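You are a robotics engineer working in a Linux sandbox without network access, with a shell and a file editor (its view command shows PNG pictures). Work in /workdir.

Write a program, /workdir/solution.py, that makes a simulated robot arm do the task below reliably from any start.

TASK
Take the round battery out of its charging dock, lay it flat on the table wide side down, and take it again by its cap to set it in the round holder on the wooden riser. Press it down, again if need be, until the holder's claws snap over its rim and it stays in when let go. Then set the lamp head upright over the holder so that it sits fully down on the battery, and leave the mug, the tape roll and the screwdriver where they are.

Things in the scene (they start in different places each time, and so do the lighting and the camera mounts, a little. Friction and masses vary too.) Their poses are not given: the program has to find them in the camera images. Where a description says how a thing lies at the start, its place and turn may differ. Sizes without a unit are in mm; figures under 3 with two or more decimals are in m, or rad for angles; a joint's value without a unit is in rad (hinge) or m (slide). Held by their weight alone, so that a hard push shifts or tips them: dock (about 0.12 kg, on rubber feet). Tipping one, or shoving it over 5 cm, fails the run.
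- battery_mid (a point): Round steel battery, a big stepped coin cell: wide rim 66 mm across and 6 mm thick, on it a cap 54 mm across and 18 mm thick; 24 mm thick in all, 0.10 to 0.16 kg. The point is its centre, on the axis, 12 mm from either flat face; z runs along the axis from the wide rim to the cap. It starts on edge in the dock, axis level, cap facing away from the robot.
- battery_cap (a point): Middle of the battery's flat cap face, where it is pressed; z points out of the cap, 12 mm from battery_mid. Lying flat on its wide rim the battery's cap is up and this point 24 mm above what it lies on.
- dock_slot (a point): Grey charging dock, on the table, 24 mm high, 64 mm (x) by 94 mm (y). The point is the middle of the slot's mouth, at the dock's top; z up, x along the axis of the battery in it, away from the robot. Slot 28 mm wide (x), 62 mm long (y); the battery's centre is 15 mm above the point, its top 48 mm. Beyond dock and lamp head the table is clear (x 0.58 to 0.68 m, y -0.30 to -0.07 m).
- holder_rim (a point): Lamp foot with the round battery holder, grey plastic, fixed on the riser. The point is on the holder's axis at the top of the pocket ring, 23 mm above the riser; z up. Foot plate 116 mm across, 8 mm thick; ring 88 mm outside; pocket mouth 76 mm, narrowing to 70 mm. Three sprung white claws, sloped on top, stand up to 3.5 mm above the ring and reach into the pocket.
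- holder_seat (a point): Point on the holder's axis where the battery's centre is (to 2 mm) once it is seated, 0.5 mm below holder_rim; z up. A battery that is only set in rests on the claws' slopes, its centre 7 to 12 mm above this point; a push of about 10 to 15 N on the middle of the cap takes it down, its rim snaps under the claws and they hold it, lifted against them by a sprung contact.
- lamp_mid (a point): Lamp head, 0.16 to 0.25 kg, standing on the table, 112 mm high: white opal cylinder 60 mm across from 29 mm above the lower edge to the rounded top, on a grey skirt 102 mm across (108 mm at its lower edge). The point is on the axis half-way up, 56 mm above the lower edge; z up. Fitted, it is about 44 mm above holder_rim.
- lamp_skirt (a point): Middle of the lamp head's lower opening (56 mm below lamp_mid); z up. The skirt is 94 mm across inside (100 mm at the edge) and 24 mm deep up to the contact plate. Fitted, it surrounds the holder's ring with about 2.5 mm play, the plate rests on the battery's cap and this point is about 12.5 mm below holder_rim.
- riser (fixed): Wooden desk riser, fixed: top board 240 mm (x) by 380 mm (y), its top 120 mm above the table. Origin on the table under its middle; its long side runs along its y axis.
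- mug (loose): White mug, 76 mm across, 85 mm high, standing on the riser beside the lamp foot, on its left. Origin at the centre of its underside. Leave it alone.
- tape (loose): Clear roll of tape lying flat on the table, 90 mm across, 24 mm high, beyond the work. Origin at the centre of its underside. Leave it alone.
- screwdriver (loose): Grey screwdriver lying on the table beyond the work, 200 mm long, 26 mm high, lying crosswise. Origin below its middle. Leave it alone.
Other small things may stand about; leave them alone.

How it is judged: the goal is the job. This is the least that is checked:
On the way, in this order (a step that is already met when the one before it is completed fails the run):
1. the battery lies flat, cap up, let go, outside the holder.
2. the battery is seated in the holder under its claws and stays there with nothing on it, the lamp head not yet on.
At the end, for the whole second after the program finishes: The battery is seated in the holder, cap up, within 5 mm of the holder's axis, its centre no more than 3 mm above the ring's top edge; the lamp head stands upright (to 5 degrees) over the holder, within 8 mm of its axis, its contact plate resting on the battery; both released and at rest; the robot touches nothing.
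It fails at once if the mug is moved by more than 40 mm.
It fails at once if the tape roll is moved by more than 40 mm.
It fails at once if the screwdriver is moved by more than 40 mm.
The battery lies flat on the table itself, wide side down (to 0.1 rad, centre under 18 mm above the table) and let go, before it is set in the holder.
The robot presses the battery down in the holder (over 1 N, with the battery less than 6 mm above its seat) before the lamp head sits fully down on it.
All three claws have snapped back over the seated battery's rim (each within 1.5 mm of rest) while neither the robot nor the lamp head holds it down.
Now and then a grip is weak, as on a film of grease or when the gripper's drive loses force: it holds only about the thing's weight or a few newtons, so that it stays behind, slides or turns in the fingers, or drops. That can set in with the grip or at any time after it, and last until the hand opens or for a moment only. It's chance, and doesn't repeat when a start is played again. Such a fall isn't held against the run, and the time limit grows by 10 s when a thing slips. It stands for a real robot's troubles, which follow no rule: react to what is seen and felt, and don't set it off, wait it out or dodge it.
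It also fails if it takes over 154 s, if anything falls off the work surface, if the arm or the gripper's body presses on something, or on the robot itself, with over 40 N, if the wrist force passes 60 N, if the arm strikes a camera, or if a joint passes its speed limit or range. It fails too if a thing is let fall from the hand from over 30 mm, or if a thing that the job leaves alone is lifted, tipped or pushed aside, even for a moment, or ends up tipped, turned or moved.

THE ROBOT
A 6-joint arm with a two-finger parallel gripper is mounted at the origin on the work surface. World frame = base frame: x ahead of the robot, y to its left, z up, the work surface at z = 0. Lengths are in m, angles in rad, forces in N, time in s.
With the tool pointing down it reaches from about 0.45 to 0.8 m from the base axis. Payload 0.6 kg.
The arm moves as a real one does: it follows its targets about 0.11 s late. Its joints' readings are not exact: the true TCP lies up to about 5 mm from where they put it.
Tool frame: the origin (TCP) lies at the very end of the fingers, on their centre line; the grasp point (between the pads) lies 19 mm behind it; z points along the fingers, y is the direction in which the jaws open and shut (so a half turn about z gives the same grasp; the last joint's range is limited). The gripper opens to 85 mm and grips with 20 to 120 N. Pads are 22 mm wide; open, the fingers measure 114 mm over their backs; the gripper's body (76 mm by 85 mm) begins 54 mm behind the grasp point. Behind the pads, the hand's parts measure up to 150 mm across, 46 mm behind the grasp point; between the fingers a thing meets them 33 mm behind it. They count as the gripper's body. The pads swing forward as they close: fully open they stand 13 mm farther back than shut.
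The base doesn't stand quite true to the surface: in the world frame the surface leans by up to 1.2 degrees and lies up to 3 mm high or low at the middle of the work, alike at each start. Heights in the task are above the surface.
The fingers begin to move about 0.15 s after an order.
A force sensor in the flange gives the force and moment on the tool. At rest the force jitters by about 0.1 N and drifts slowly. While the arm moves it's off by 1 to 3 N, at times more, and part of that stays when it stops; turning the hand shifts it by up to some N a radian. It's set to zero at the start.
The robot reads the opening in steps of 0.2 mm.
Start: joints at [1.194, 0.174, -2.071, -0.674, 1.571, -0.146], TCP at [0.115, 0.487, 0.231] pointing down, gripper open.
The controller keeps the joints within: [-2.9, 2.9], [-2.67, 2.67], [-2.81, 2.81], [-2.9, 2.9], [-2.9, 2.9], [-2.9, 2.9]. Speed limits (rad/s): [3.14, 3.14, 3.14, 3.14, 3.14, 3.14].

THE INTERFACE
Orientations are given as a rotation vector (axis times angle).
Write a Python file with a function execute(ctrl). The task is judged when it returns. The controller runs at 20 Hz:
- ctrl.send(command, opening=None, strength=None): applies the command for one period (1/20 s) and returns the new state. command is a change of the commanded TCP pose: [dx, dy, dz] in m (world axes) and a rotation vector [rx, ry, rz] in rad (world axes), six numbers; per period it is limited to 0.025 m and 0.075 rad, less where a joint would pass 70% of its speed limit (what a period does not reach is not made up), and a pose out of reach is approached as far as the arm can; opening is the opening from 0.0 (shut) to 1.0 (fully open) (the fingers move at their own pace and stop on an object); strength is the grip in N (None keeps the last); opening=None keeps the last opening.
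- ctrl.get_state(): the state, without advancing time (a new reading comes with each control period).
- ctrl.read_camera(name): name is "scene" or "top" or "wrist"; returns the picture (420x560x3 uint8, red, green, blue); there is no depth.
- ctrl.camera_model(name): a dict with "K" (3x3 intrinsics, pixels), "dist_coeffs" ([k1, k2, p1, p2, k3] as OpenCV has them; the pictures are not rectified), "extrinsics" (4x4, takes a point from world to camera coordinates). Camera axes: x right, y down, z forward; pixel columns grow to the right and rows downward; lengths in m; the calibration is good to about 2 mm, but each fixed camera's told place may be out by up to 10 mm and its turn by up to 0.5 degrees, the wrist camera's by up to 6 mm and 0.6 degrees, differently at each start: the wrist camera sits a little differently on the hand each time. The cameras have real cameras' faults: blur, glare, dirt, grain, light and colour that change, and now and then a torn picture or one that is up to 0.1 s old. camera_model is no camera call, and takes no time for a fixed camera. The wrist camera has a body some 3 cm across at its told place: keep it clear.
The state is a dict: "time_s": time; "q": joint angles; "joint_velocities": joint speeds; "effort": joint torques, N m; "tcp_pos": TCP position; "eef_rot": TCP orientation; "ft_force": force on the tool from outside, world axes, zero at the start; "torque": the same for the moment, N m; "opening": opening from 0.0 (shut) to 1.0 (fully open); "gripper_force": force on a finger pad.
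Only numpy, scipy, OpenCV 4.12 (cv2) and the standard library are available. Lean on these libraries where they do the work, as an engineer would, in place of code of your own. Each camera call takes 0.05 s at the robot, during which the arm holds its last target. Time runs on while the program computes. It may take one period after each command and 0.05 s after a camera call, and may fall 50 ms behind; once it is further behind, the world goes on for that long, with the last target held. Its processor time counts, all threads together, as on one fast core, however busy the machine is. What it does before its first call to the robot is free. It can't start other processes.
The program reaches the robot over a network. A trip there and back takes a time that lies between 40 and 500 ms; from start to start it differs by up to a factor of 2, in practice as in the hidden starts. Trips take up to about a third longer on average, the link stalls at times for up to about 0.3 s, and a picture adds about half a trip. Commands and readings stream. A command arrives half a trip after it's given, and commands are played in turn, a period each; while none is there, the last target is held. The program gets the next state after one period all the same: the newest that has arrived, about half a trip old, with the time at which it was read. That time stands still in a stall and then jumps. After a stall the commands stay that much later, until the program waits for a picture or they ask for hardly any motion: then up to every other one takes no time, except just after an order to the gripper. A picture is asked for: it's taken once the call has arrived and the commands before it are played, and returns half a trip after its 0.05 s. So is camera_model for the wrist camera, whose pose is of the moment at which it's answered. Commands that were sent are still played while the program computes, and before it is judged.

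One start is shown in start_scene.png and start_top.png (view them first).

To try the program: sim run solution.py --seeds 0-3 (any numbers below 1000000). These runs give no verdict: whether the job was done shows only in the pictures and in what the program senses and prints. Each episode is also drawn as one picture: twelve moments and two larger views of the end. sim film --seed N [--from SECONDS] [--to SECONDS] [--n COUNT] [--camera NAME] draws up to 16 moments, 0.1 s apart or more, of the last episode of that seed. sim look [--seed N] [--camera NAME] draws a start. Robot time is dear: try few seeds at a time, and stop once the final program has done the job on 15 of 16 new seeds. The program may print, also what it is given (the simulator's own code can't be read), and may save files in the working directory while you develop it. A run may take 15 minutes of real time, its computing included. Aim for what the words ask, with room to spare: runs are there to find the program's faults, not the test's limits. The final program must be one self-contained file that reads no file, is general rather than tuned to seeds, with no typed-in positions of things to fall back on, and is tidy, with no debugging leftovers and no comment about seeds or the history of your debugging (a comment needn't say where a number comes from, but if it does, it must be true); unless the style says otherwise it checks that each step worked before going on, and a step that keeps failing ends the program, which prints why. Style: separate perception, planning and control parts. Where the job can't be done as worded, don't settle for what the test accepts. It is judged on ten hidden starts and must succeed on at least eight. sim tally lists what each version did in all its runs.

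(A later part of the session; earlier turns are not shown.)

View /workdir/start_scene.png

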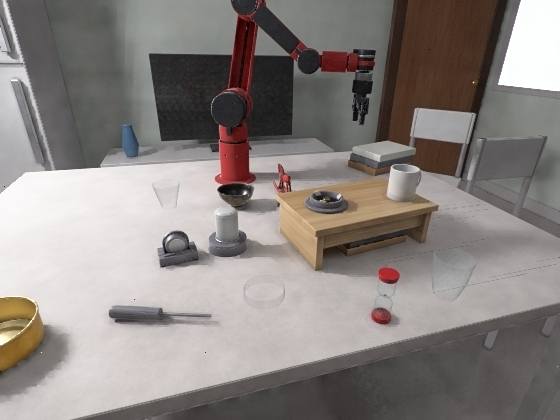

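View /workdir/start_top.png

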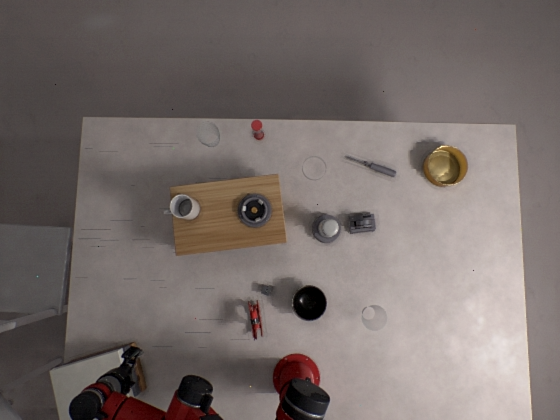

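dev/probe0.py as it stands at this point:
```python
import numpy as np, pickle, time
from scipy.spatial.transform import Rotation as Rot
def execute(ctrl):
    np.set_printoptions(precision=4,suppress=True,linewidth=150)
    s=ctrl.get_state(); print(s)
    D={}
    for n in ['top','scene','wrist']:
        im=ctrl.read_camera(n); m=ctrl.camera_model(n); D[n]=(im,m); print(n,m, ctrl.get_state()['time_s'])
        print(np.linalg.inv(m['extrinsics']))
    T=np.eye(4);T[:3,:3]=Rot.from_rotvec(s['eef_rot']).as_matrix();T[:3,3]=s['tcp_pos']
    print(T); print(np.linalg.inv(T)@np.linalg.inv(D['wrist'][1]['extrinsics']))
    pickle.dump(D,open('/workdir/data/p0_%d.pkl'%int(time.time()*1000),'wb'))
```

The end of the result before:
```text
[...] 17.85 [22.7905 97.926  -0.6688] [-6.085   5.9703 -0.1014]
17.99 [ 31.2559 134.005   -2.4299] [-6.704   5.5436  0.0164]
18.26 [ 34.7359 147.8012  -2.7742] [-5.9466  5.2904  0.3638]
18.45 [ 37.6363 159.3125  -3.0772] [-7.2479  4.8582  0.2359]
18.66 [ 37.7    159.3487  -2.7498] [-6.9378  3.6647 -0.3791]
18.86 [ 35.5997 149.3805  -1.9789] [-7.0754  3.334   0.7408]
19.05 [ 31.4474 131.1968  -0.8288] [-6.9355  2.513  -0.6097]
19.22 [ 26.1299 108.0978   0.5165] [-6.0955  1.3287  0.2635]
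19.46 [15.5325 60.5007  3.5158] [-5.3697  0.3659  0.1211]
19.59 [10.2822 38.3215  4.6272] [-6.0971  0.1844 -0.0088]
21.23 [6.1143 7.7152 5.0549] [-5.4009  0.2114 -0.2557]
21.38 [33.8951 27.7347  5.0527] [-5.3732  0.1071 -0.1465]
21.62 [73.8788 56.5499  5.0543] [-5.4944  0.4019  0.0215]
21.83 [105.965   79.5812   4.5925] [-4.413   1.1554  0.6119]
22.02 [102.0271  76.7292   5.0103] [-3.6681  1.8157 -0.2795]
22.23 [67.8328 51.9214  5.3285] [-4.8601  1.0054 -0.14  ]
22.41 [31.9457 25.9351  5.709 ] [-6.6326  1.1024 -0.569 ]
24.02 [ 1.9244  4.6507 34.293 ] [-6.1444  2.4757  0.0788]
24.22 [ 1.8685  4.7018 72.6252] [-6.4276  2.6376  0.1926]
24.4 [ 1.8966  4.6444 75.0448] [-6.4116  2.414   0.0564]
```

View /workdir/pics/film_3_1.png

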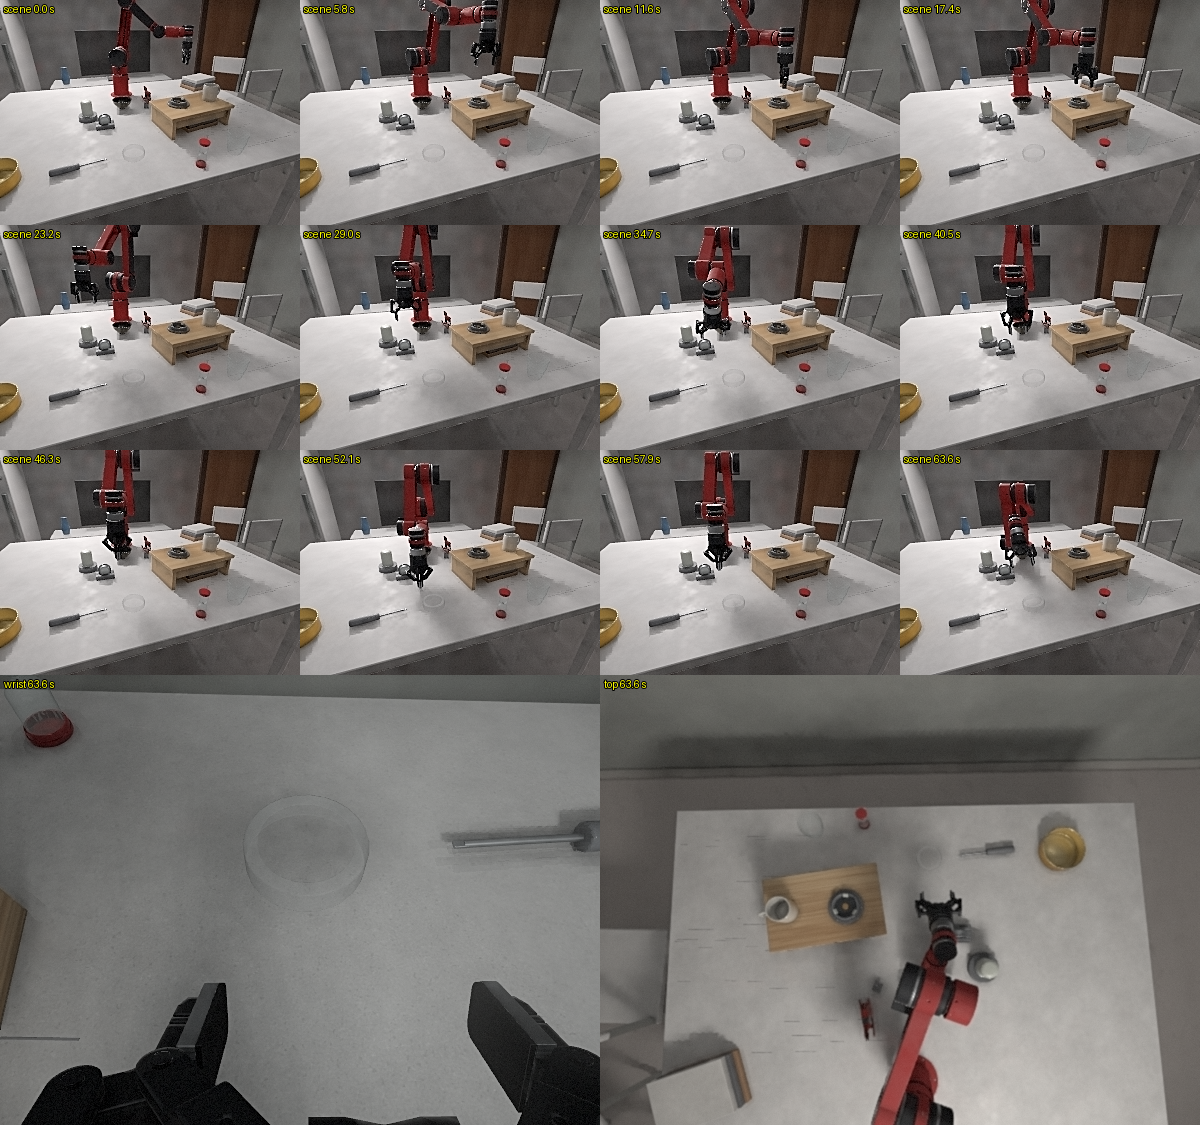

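```bash
cd /workdir; rm data/p0_*; cat > dev/probe0.py <<'E'
import numpy as np, pickle
def execute(ctrl):
    D={}
    for n in ['top','scene','wrist']:
        im=ctrl.read_camera(n); m=ctrl.camera_model(n); D[n]=(im,m)
    D['s']=ctrl.get_state()
    print(D['s']['time_s'],D['s']['tcp_pos'])
    pickle.dump(D,open('/workdir/data/p0.pkl','wb'))
E
for s in $(seq 0 19); do sim run dev/probe0.py --seeds $s | grep -A1 printed | tail -1; mv data/p0.pkl data/s$s.pkl; done
python3 -c "
from dev.u import *
D=[pickle.load(open(f'data/s{i}.pkl','rb')) for i in range(20)]
g=lambda im,n:np.vstack([np.hstack(im[i:i+n]) for i in range(0,len(im),n)])[...,::-1]
cv2.imwrite('m0.png',g([d['top'][0][110:350,130:470] for d in D],5))
cv2.imwrite('m1.png',g([d['wrist'][0][260:,130:] for d in D],4))
L,V=pickle.load(open('data/p1.pkl','rb'))
def z(im,x,y): 
  c=im[y-90:y+90,x-100:x+100].astype(float); c=np.clip((c/np.percentile(c,99.5))**.7*255,0,255).astype('uint8'); return cv2.resize(c,None,fx=3,fy=3,interpolation=cv2.INTER_CUBIC)
cv2.imwrite('m2.png',g([z(V[7][1],340,205),z(V[8][1],355,225),z(V[9][1],360,240),z(V[6][1],335,200),z(V[6][1],135,92),z(V[1][1],350,220)],3))
"
```

View /workdir/m0.png

View /workdir/m1.png

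View /workdir/m2.png

```text
    1.8417 [0.11299316 0.48195099 0.22623126]
    2.7833 [0.11298919 0.48194776 0.22622552]
    2.1833 [0.11299267 0.48194884 0.22622377]
    1.8917 [0.11298981 0.48195018 0.22623186]
    1.9833 [0.11299189 0.48194836 0.22622649]
    1.825 [0.11299273 0.48195239 0.22623145]
    2.7583 [0.11299387 0.48194767 0.22622673]
    2.6583 [0.11298976 0.48194802 0.2262271 ]
    2.8417 [0.11299029 0.48195175 0.22622764]
    2.15 [0.11298812 0.48194977 0.22622579]
    2.1167 [0.11299393 0.48195008 0.22622969]
    1.8333 [0.11299099 0.48194594 0.22622745]
    2.8917 [0.11299241 0.48194918 0.22622901]
    2.175 [0.11299103 0.48194723 0.22622793]
    2.375 [0.1129887  0.48194828 0.22622751]
    1.9 [0.11299056 0.48194802 0.22622692]
    2.1833 [0.11299346 0.48194922 0.2262307 ]
    1.7167 [0.11299085 0.48194561 0.22622282]
    2.2083 [0.11298925 0.48194968 0.22623044]
    2.6583 [0.11298915 0.4819491  0.22622855]
```

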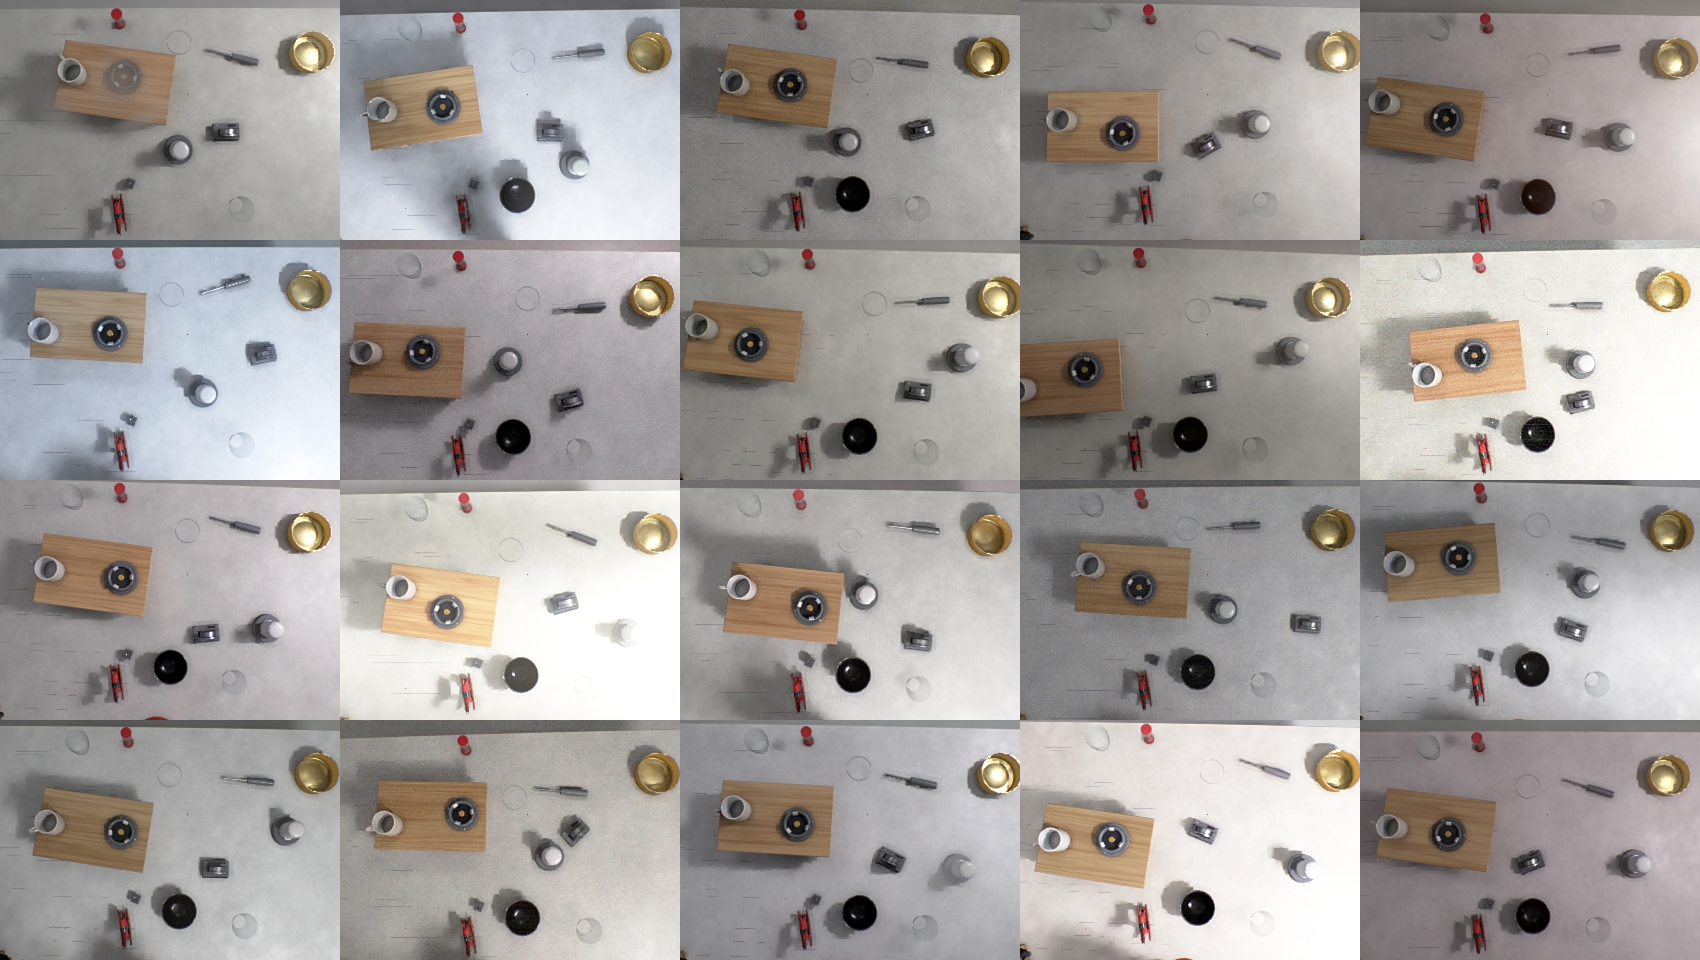

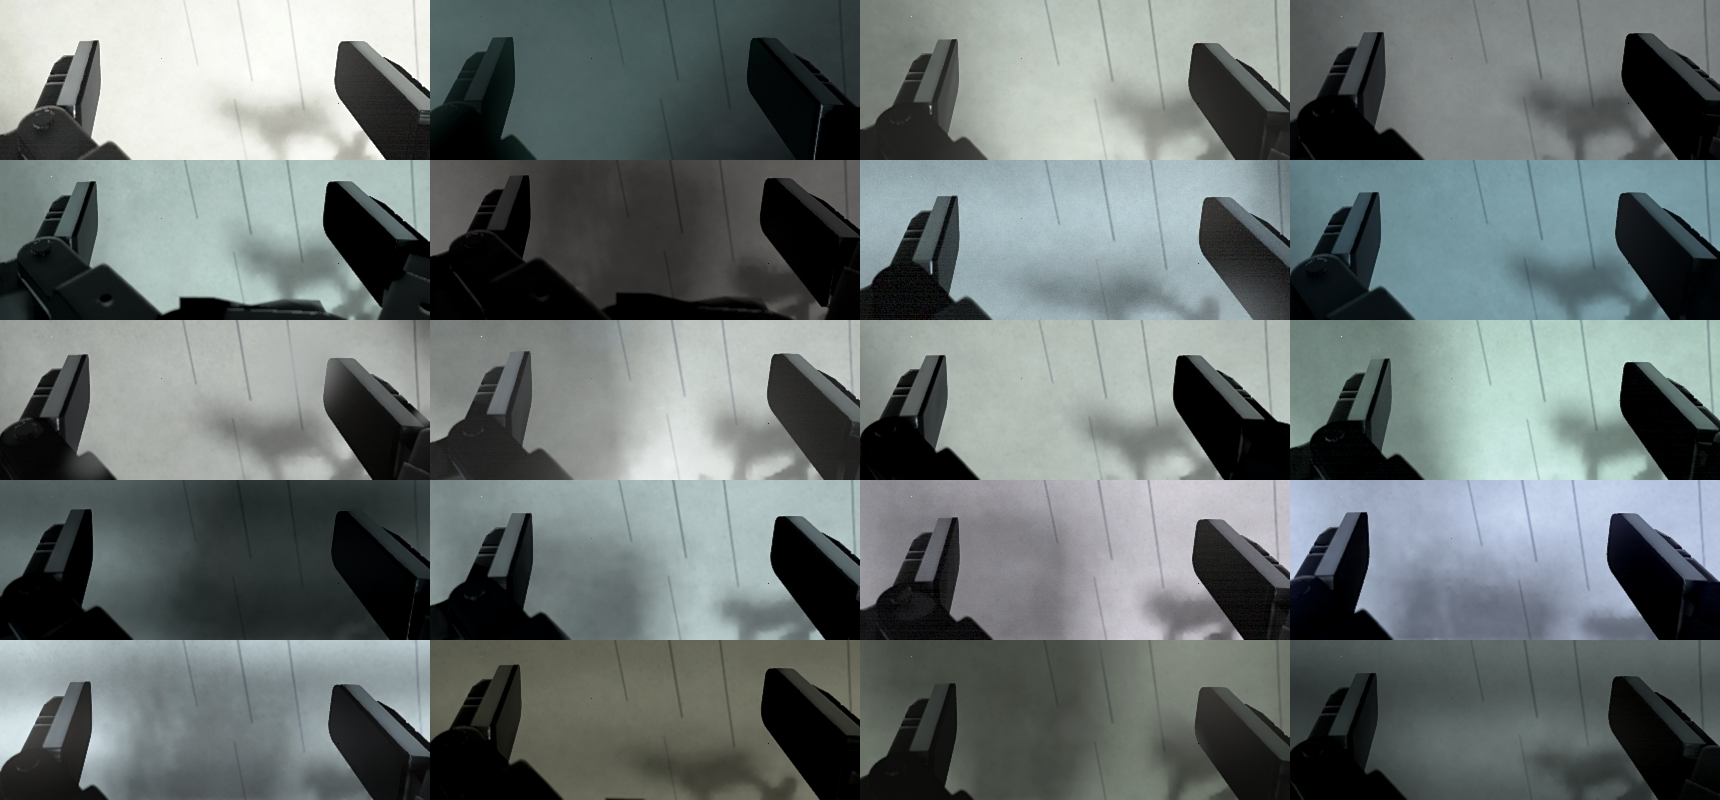

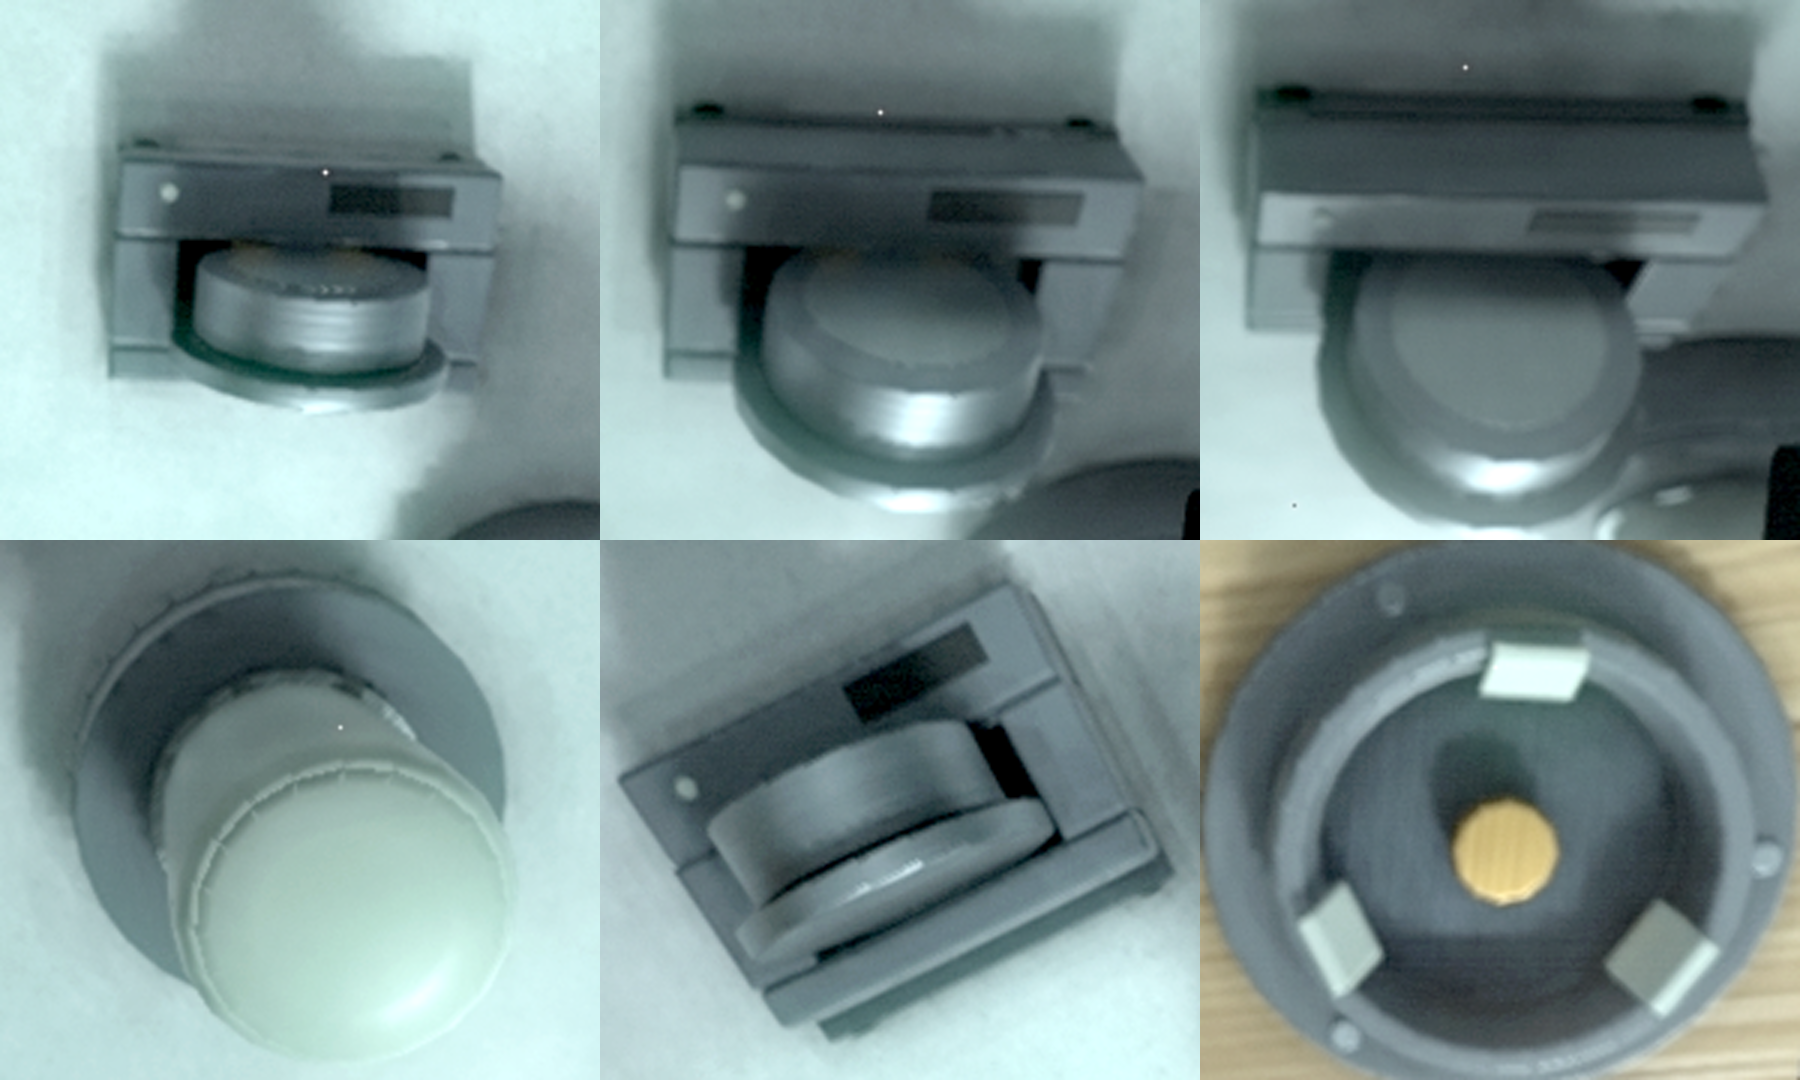

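```bash
cd /workdir; cat > dev/part_a.py <<'E'
"""Moves a round battery from its dock into a lamp foot and fits the lamp head over it.

Perception fits the edges of known shapes to the pictures, planning picks hand
poses that are reachable and clear, control streams them and feels for contact,
and Job runs the steps, checking each one and repeating it if need be.
Units are m, rad, N and s; a pose is a 4x4 matrix.
"""
from dataclasses import dataclass
from itertools import product

import cv2
import numpy as np
from scipy.ndimage import maximum_filter
from scipy.optimize import least_squares
from scipy.spatial.transform import Rotation

cv2.setNumThreads(1)

# ================================================================ geometry

MM = 0.001
X, Y, Z = np.eye(3)

RIM_RADIUS, CAP_RADIUS = 33 * MM, 27 * MM
BATTERY_HALF = 12 * MM          # centre to either flat face
RIM_THICKNESS = 6 * MM
DOCK_HEIGHT = 24 * MM
DOCKED_HEIGHT = 39 * MM         # battery's centre above the table
RISER_HEIGHT = 120 * MM
RING_HEIGHT = 23 * MM           # holder's rim above the riser
LAMP_HEIGHT = 112 * MM
SKIRT_DEPTH = 24 * MM
STROKE = 85 * MM


class Failure(Exception):
    """A step that could not be done."""


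def pose(position=(0, 0, 0), rotvec=(0, 0, 0)):
    matrix = np.eye(4)
    matrix[:3, :3] = cv2.Rodrigues(np.array(rotvec, float))[0]
    matrix[:3, 3] = position
    return matrix


def turn(axis, angle):
    return pose(rotvec=axis * angle)


def apply(matrix, points):
    return np.asarray(points) @ matrix[:3, :3].T + matrix[:3, 3]


def place(matrix):
    return matrix[:3, 3].copy()


def rotvec_of(matrix):
    return Rotation.from_matrix(matrix[:3, :3]).as_rotvec()


def heading(vector):
    return np.arctan2(vector[1], vector[0])


def wrap(angle):
    return (angle + np.pi) % (2 * np.pi) - np.pi


inverse = np.linalg.inv
norm = np.linalg.norm

# ============================================================== perception
#
# A shape gives, for an eye point in its own frame, the edge samples seen from
# there. Each is a row: point (3), tangent (3), outward direction (3) and
# polarity (+1 brighter outside, -1 darker outside, 0 either).


def edge_rows(points, tangents, outward, polarity):
    rows = np.empty((len(points), 10))
    rows[:, :3], rows[:, 3:6], rows[:, 6:9], rows[:, 9] = points, tangents, outward, polarity
    return rows


def line(start, end, outward, polarity=0, spacing=4 * MM):
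    start, end = np.array(start, float), np.array(end, float)
    length = norm(end - start)
    count = max(2, int(length / spacing))
    share = (np.arange(count)[:, None] + 0.5) / count
    return edge_rows(start + share * (end - start), (end - start) / length, outward, polarity)


def circle(radius, height, polarity=0, spacing=4 * MM):
    angle = np.linspace(0, 2 * np.pi, int(2 * np.pi * radius / spacing), endpoint=False)
    outward = np.stack([np.cos(angle), np.sin(angle), 0 * angle], 1)
    tangents = np.stack([-outward[:, 1], outward[:, 0], outward[:, 2]], 1)
    return edge_rows(radius * outward + height * Z, tangents, outward, polarity)


def rectangle(low, high, height, polarity=0, spacing=4 * MM):
    (x0, y0), (x1, y1) = low, high
    corners = [(x0, y0, height), (x1, y0, height), (x1, y1, height), (x0, y1, height)]
    return np.vstack([line(corners[i], corners[(i + 1) % 4], side, polarity, spacing)
                      for i, side in enumerate((-Y, X, Y, -X))])


def flanks(radius, bottom, top, eye, polarity=0):
    """The two outline generators of an upright cylinder."""
    distance = np.hypot(eye[0], eye[1])
    if distance < 1.3 * radius:
        return np.empty((0, 10))
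    angles = heading(eye) + np.arccos(radius / distance) * np.array([-1, 1])
    sides = np.stack([np.cos(angles), np.sin(angles), 0 * angles], 1)
    return np.vstack([line(radius * s + bottom * Z, radius * s + top * Z, s, polarity) for s in sides])


def moved(matrix, rows):
    rotation = matrix[:3, :3].T
    return edge_rows(apply(matrix, rows[:, :3]), rows[:, 3:6] @ rotation, rows[:, 6:9] @ rotation, rows[:, 9])


def past_cylinder(rows, eye, radius, bottom, top):
    """The samples whose line of sight misses an upright cylinder."""
    points, ray = rows[:, :3], eye - rows[:, :3]
    ends = (np.array([[bottom + 0.2 * MM], [top - 0.2 * MM]]) - points[:, 2]) / (ray[:, 2] + 1e-12)
    enter, leave = np.maximum(ends.min(0), 0), np.minimum(ends.max(0), 1)
    closest = -(points[:, :2] * ray[:, :2]).sum(1) / ((ray[:, :2] ** 2).sum(1) + 1e-12)
    closest = np.minimum(np.maximum(closest, enter), leave)
    inside = norm(points[:, :2] + closest[:, None] * ray[:, :2], axis=1) < radius - 0.1 * MM
    return rows[~(inside & (enter < leave))]


def past_box(rows, eye, low, high):
    """The samples whose line of sight misses an axis-aligned box."""
    bounds = np.array([np.add(low, 0.2 * MM), np.subtract(high, 0.2 * MM)])[:, None]
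    ends = (bounds - rows[:, :3]) / (eye - rows[:, :3] + 1e-12)
    return rows[np.maximum(ends.min(0).max(1), 0) >= np.minimum(ends.max(0).min(1), 1)]


class View:
    """A rectified picture, its edge gradients and the camera's pose."""

    def __init__(self, image, model, camera, blind=None):
        self.K, self.camera, self.blind = np.array(model["K"]), camera, blind
        maps = cv2.initUndistortRectifyMap(self.K, np.array(model["dist_coeffs"]), None, self.K,
                                           image.shape[1::-1], cv2.CV_32FC1)
        self.image = cv2.remap(image, *maps, cv2.INTER_LINEAR, borderMode=cv2.BORDER_REPLICATE)
        self.size = np.array(image.shape[1::-1])
        level = np.log(self.image.astype(np.float32) + np.float32(0.2 * self.image.mean() + 2))
        # Brightness and warmth; the wide blur is taken off to mute soft shadows.
        planes = cv2.transform(level, np.array([[1 / 3, 1 / 3, 1 / 3], [1, 0, -1]], np.float32))
        planes = cv2.GaussianBlur(planes, (0, 0), 0.9) - 0.7 * cv2.GaussianBlur(planes, (0, 0), 3.5)
        self.gradient = np.dstack([cv2.Sobel(planes, -1, 1, 0, scale=1 / 8),
                                   cv2.Sobel(planes, -1, 0, 1, scale=1 / 8)])
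        self.floor = 0.004 + 3 * float(np.median(np.abs(self.gradient[::4, ::4, 0])))

    def project(self, points):
        local = (points - self.camera[:3, 3]) @ self.camera[:3, :3]
        return local[..., :2] / np.maximum(local[..., 2:], 0.01) * self.K.diagonal()[:2] + self.K[:2, 2]

    def edges(self, shape, where):
        """A shape's visible samples: rows in its own frame, pixels and outward image normals."""
        rows = shape(apply(inverse(where), place(self.camera)))
        world = moved(where, rows)
        pixels = self.project(world[:, :3])
        along = self.project(world[:, :3] + MM * world[:, 3:6]) - pixels
        outward = self.project(world[:, :3] + MM * world[:, 6:9]) - pixels
        normals = along[:, ::-1] * [1, -1] / (norm(along, axis=1, keepdims=True) + 1e-9)
        normals *= np.where((normals * outward).sum(1, keepdims=True) < 0, -1, 1)
        keep = ((pixels > 4) & (pixels < self.size - 5)).all(1)
        if self.blind is not None:
            column, row = pixels[keep].astype(int).T
            keep[keep] = self.blind[row, column] == 0
        return rows[keep], pixels[keep], normals[keep]

    def contrast(self, pixels, normals, polarity):
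        """How strong an edge of the given direction and polarity is at pixels (N, M, 2)."""
        g = cv2.remap(self.gradient, pixels.astype(np.float32), None, cv2.INTER_LINEAR)
        nx, ny = normals.astype(np.float32).T[:, :, None]
        sign = polarity.astype(np.float32)[:, None]
        bright, warm = g[..., 0] * nx + g[..., 2] * ny, g[..., 1] * nx + g[..., 3] * ny
        askew = np.abs(g[..., 0] * ny - g[..., 2] * nx)
        bright = np.where(sign == 0, np.hypot(bright, 0.7 * warm), sign * bright)
        return np.maximum(bright - 0.5 * askew, 0)

    def evidence(self, pixels, normals, polarity):
        """The same, levelled off to lie between 0 and 1."""
        square = self.contrast(pixels, normals, polarity) ** 2
        return square / (square + self.floor ** 2)

    def score(self, shape, where, shifts=np.zeros((1, 3))):
        """Mean edge evidence for a shape, for each of some small shifts of its pose."""
        rows, pixels, normals = self.edges(shape, where)
        if len(rows) < 10:
            return np.zeros(len(shifts))
        middle = apply(where, rows[:, :3].mean(0))
        offsets = (self.project(middle + shifts) - self.project(middle)).astype(np.float32)
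        return self.evidence(pixels.astype(np.float32)[:, None] + offsets, normals, rows[:, 9]).mean(0)

    def match(self, shape, where, reach):
        """Pairs a shape's samples with the best edges within reach pixels along their normals."""
        rows, pixels, normals = self.edges(shape, where)
        if len(rows) == 0:
            return rows[:, :3], pixels, normals, np.zeros(0)
        steps = np.arange(-reach - 0.5, reach + 0.6, 0.5)
        profile = self.contrast(pixels[:, None] + steps[:, None] * normals[:, None], normals, rows[:, 9])
        before, middle, after = profile[:, :-2], profile[:, 1:-1], profile[:, 2:]
        quality = middle ** 2 / (middle ** 2 + self.floor ** 2) * ((middle >= before) & (middle > after))
        best = np.arange(len(rows)), (quality * np.exp(-(steps[1:-1] / reach) ** 2)).argmax(1)
        bend = np.maximum(2 * middle[best] - before[best] - after[best], 1e-9)
        offset = steps[1:-1][best[1]] + 0.25 * np.clip((after[best] - before[best]) / bend, -1, 1)
        return rows[:, :3], pixels + offset[:, None] * normals, normals, quality[best]


def grid(half_width, step):
    ticks = np.arange(-half_width, half_width + step / 2, step)
    return np.array([(x, y, 0) for x in ticks for y in ticks])


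def search(view, shape, guesses, half_width, step):
    """The best-scoring pose among level shifts of the guesses."""
    shifts = grid(half_width, step)
    scores = np.array([view.score(shape, guess, shifts) for guess in guesses])
    guess, shift = np.unravel_index(scores.argmax(), scores.shape)
    return pose(shifts[shift]) @ guesses[guess]


def refine(views, shape, start, spread, reaches=(5, 3, 2, 2)):
    """Fits a pose to the edges in the views.

    spread is how far start may be out, along and about the world's axes (0: not
    at all). Returns the pose and the share of the shape's edges found there.
    """
    spread = np.array(spread, float)

    def shifted(step):
        change = step * spread
        return pose(place(start) + change[:3], change[3:]) @ pose(rotvec=start_turn)

    def misses(step, matches):
        where = shifted(step)
        return np.concatenate([step] + [
            ((view.project(apply(where, points)) - found) * normals).sum(1) * np.sqrt(weight)
            for view, (points, found, normals, weight) in zip(views, matches)])

    start_turn, step = rotvec_of(start), np.zeros(6)
    for reach in reaches:
        matches = [view.match(shape, shifted(step), reach) for view in views]
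        step = least_squares(misses, step, args=(matches,), loss="soft_l1", f_scale=0.7, max_nfev=5).x
    where = shifted(step)
    found = np.concatenate([view.match(shape, where, 1.5)[3] for view in views])
    return where, float(found.mean()) if len(found) > 10 else 0.0
E
cat > dev/t1.py <<'E'
import sys; sys.path.insert(0,'/workdir')
from dev.part_a import *
from dev.u import pickle
import dev.u
def tcp(s): return pose(s['tcp_pos'],s['eef_rot'])
def mkpads(hy=42.5,tz=-13,hx=11):
  def pads(eye):
    out=[]
    for sd in(-1,1):
        y=sd*hy*MM;z=tz*MM;x=hx*MM
        out+=[line((x-3*MM,y,z),(-x+3*MM,y,z),Z,1,MM),line((-x,y,z-3*MM),(-x,y,z-(16 if sd<0 else 28)*MM),-X,1,MM),line((x,y+sd*MM,z),(x,y+sd*6*MM,z),Z,1,MM/3)]
    return np.vstack(out)
  return pads
def draw(v,shape,where,half=90,k=3,centre=None):
    rows,px,n=v.edges(shape,where); c=(px.mean(0) if centre is None else np.array(centre)).astype(int)
    hw=half if np.iterable(half) else (half,half)
    M=np.array([[k,0,-k*(c[0]-hw[0])],[0,k,-k*(c[1]-hw[1])]],float)
    im=cv2.warpAffine(v.image,M,(2*hw[0]*k,2*hw[1]*k),flags=cv2.INTER_CUBIC).astype(float)
    im=np.clip((im/np.percentile(im,99.5))**.7*255,0,255).astype('uint8')
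    for p in px: cv2.circle(im,tuple(np.round((p@M[:,:2].T+M[:,2])*4).astype(int)),4,(255,0,0),-1,cv2.LINE_AA,2)
    return im
def sheet(name,im,n):
    im=list(im)+[im[0]*0]*(-len(im)%n)
    cv2.imwrite(name,np.vstack([np.hstack(im[i:i+n]) for i in range(0,len(im),n)])[...,::-1])
D=[pickle.load(open(f'/workdir/data/s{i}.pkl','rb')) for i in range(20)]
if __name__=='__main__':
  ims=[];E=[]
  for d in D:
    im,m=d['wrist']; mount=inverse(tcp(d['s']))@inverse(m['extrinsics'])
    v=View(im,m,mount); pads=mkpads()
    w=search(v,pads,[pose(Z*z*MM) for z in range(-8,9,2)],10*MM,.5*MM)
    w,q=refine([v],pads,w,[.005]*3+[.004]*3)
    print(place(w)*1e3,rotvec_of(w),round(q,2)); E.append(place(w)*1e3); ims.append(draw(v,pads,w,(200,60),2))
  print(np.mean(E,0),np.std(E,0),mount); sheet('m.png',ims[:10],2)
E
time python3 dev/t1.py
```

View /workdir/m.png

```text
[-2.8159  3.1709 -5.7135] [ 0.0006 -0.001  -0.0092] 0.82
[-3.4575 -3.0079 -2.636 ] [ 0.0236 -0.0262  0.0003] 0.79
[-6.2048  1.833  -0.9038] [ 0.0021 -0.0461  0.0009] 0.92
[ 0.7309  1.5468 -6.4614] [-0.0001 -0.001  -0.0042] 0.83
[1.3949 1.3925 0.4996] [-0.0004 -0.0008 -0.0096] 0.83
[ 4.356   2.7464 -1.7035] [-0.0039 -0.0005  0.0008] 0.83
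[ 0.1635  3.0917 -8.0348] [-0.0005 -0.0004 -0.0068] 0.83
[ 0.2413 -0.2947 -5.3409] [-0.0003 -0.0009 -0.0069] 0.83
[-3.935  -1.1023 -2.743 ] [ 0.0011 -0.0734  0.0017] 0.88
[ 0.2205  3.7057 -5.2581] [-0.0027 -0.0001 -0.0008] 0.8
[-4.894  -2.7983  1.0403] [ 0.0186 -0.038  -0.0016] 0.91
[-6.8551  2.718  -0.0337] [ 0.0016 -0.0641  0.0005] 0.88
[ 2.3291  0.857  -7.7547] [-0.001  -0.0011 -0.0008] 0.74
[ 0.1991  4.2645 -6.6904] [-0.0046  0.0003 -0.0007] 0.83
[-4.9291  2.3    -2.3716] [ 0.0089 -0.071  -0.0018] 0.88
[-1.7426 -4.5115 -5.0631] [ 0.0041 -0.0944 -0.0021] 0.88
[-5.2384 -0.0683 -4.8069] [ 0.0045 -0.0641 -0.0007] 0.9
[ 1.105  -0.013  -5.1495] [ 0.0004 -0.0735  0.003 ] 0.9
[-5.9563  1.8055 -5.3872] [ 0.0022 -0.0782  0.0014] 0.86
[-3.5421 -2.067  -1.4363] [ 0.0019 -0.0534  0.0013] 0.93
[-1.9415  0.7784 -3.7974] [3.1662 2.3888 2.6749] [[ 0.0005 -0.954  -0.2997  0.0767]
 [ 1.      0.0004  0.0004 -0.02  ]
 [-0.0003 -0.2997  0.954  -0.1418]
 [ 0.      0.      0.      1.    ]]

real	0m1.860s
user	0m2.301s
sys	0m0.085s
```

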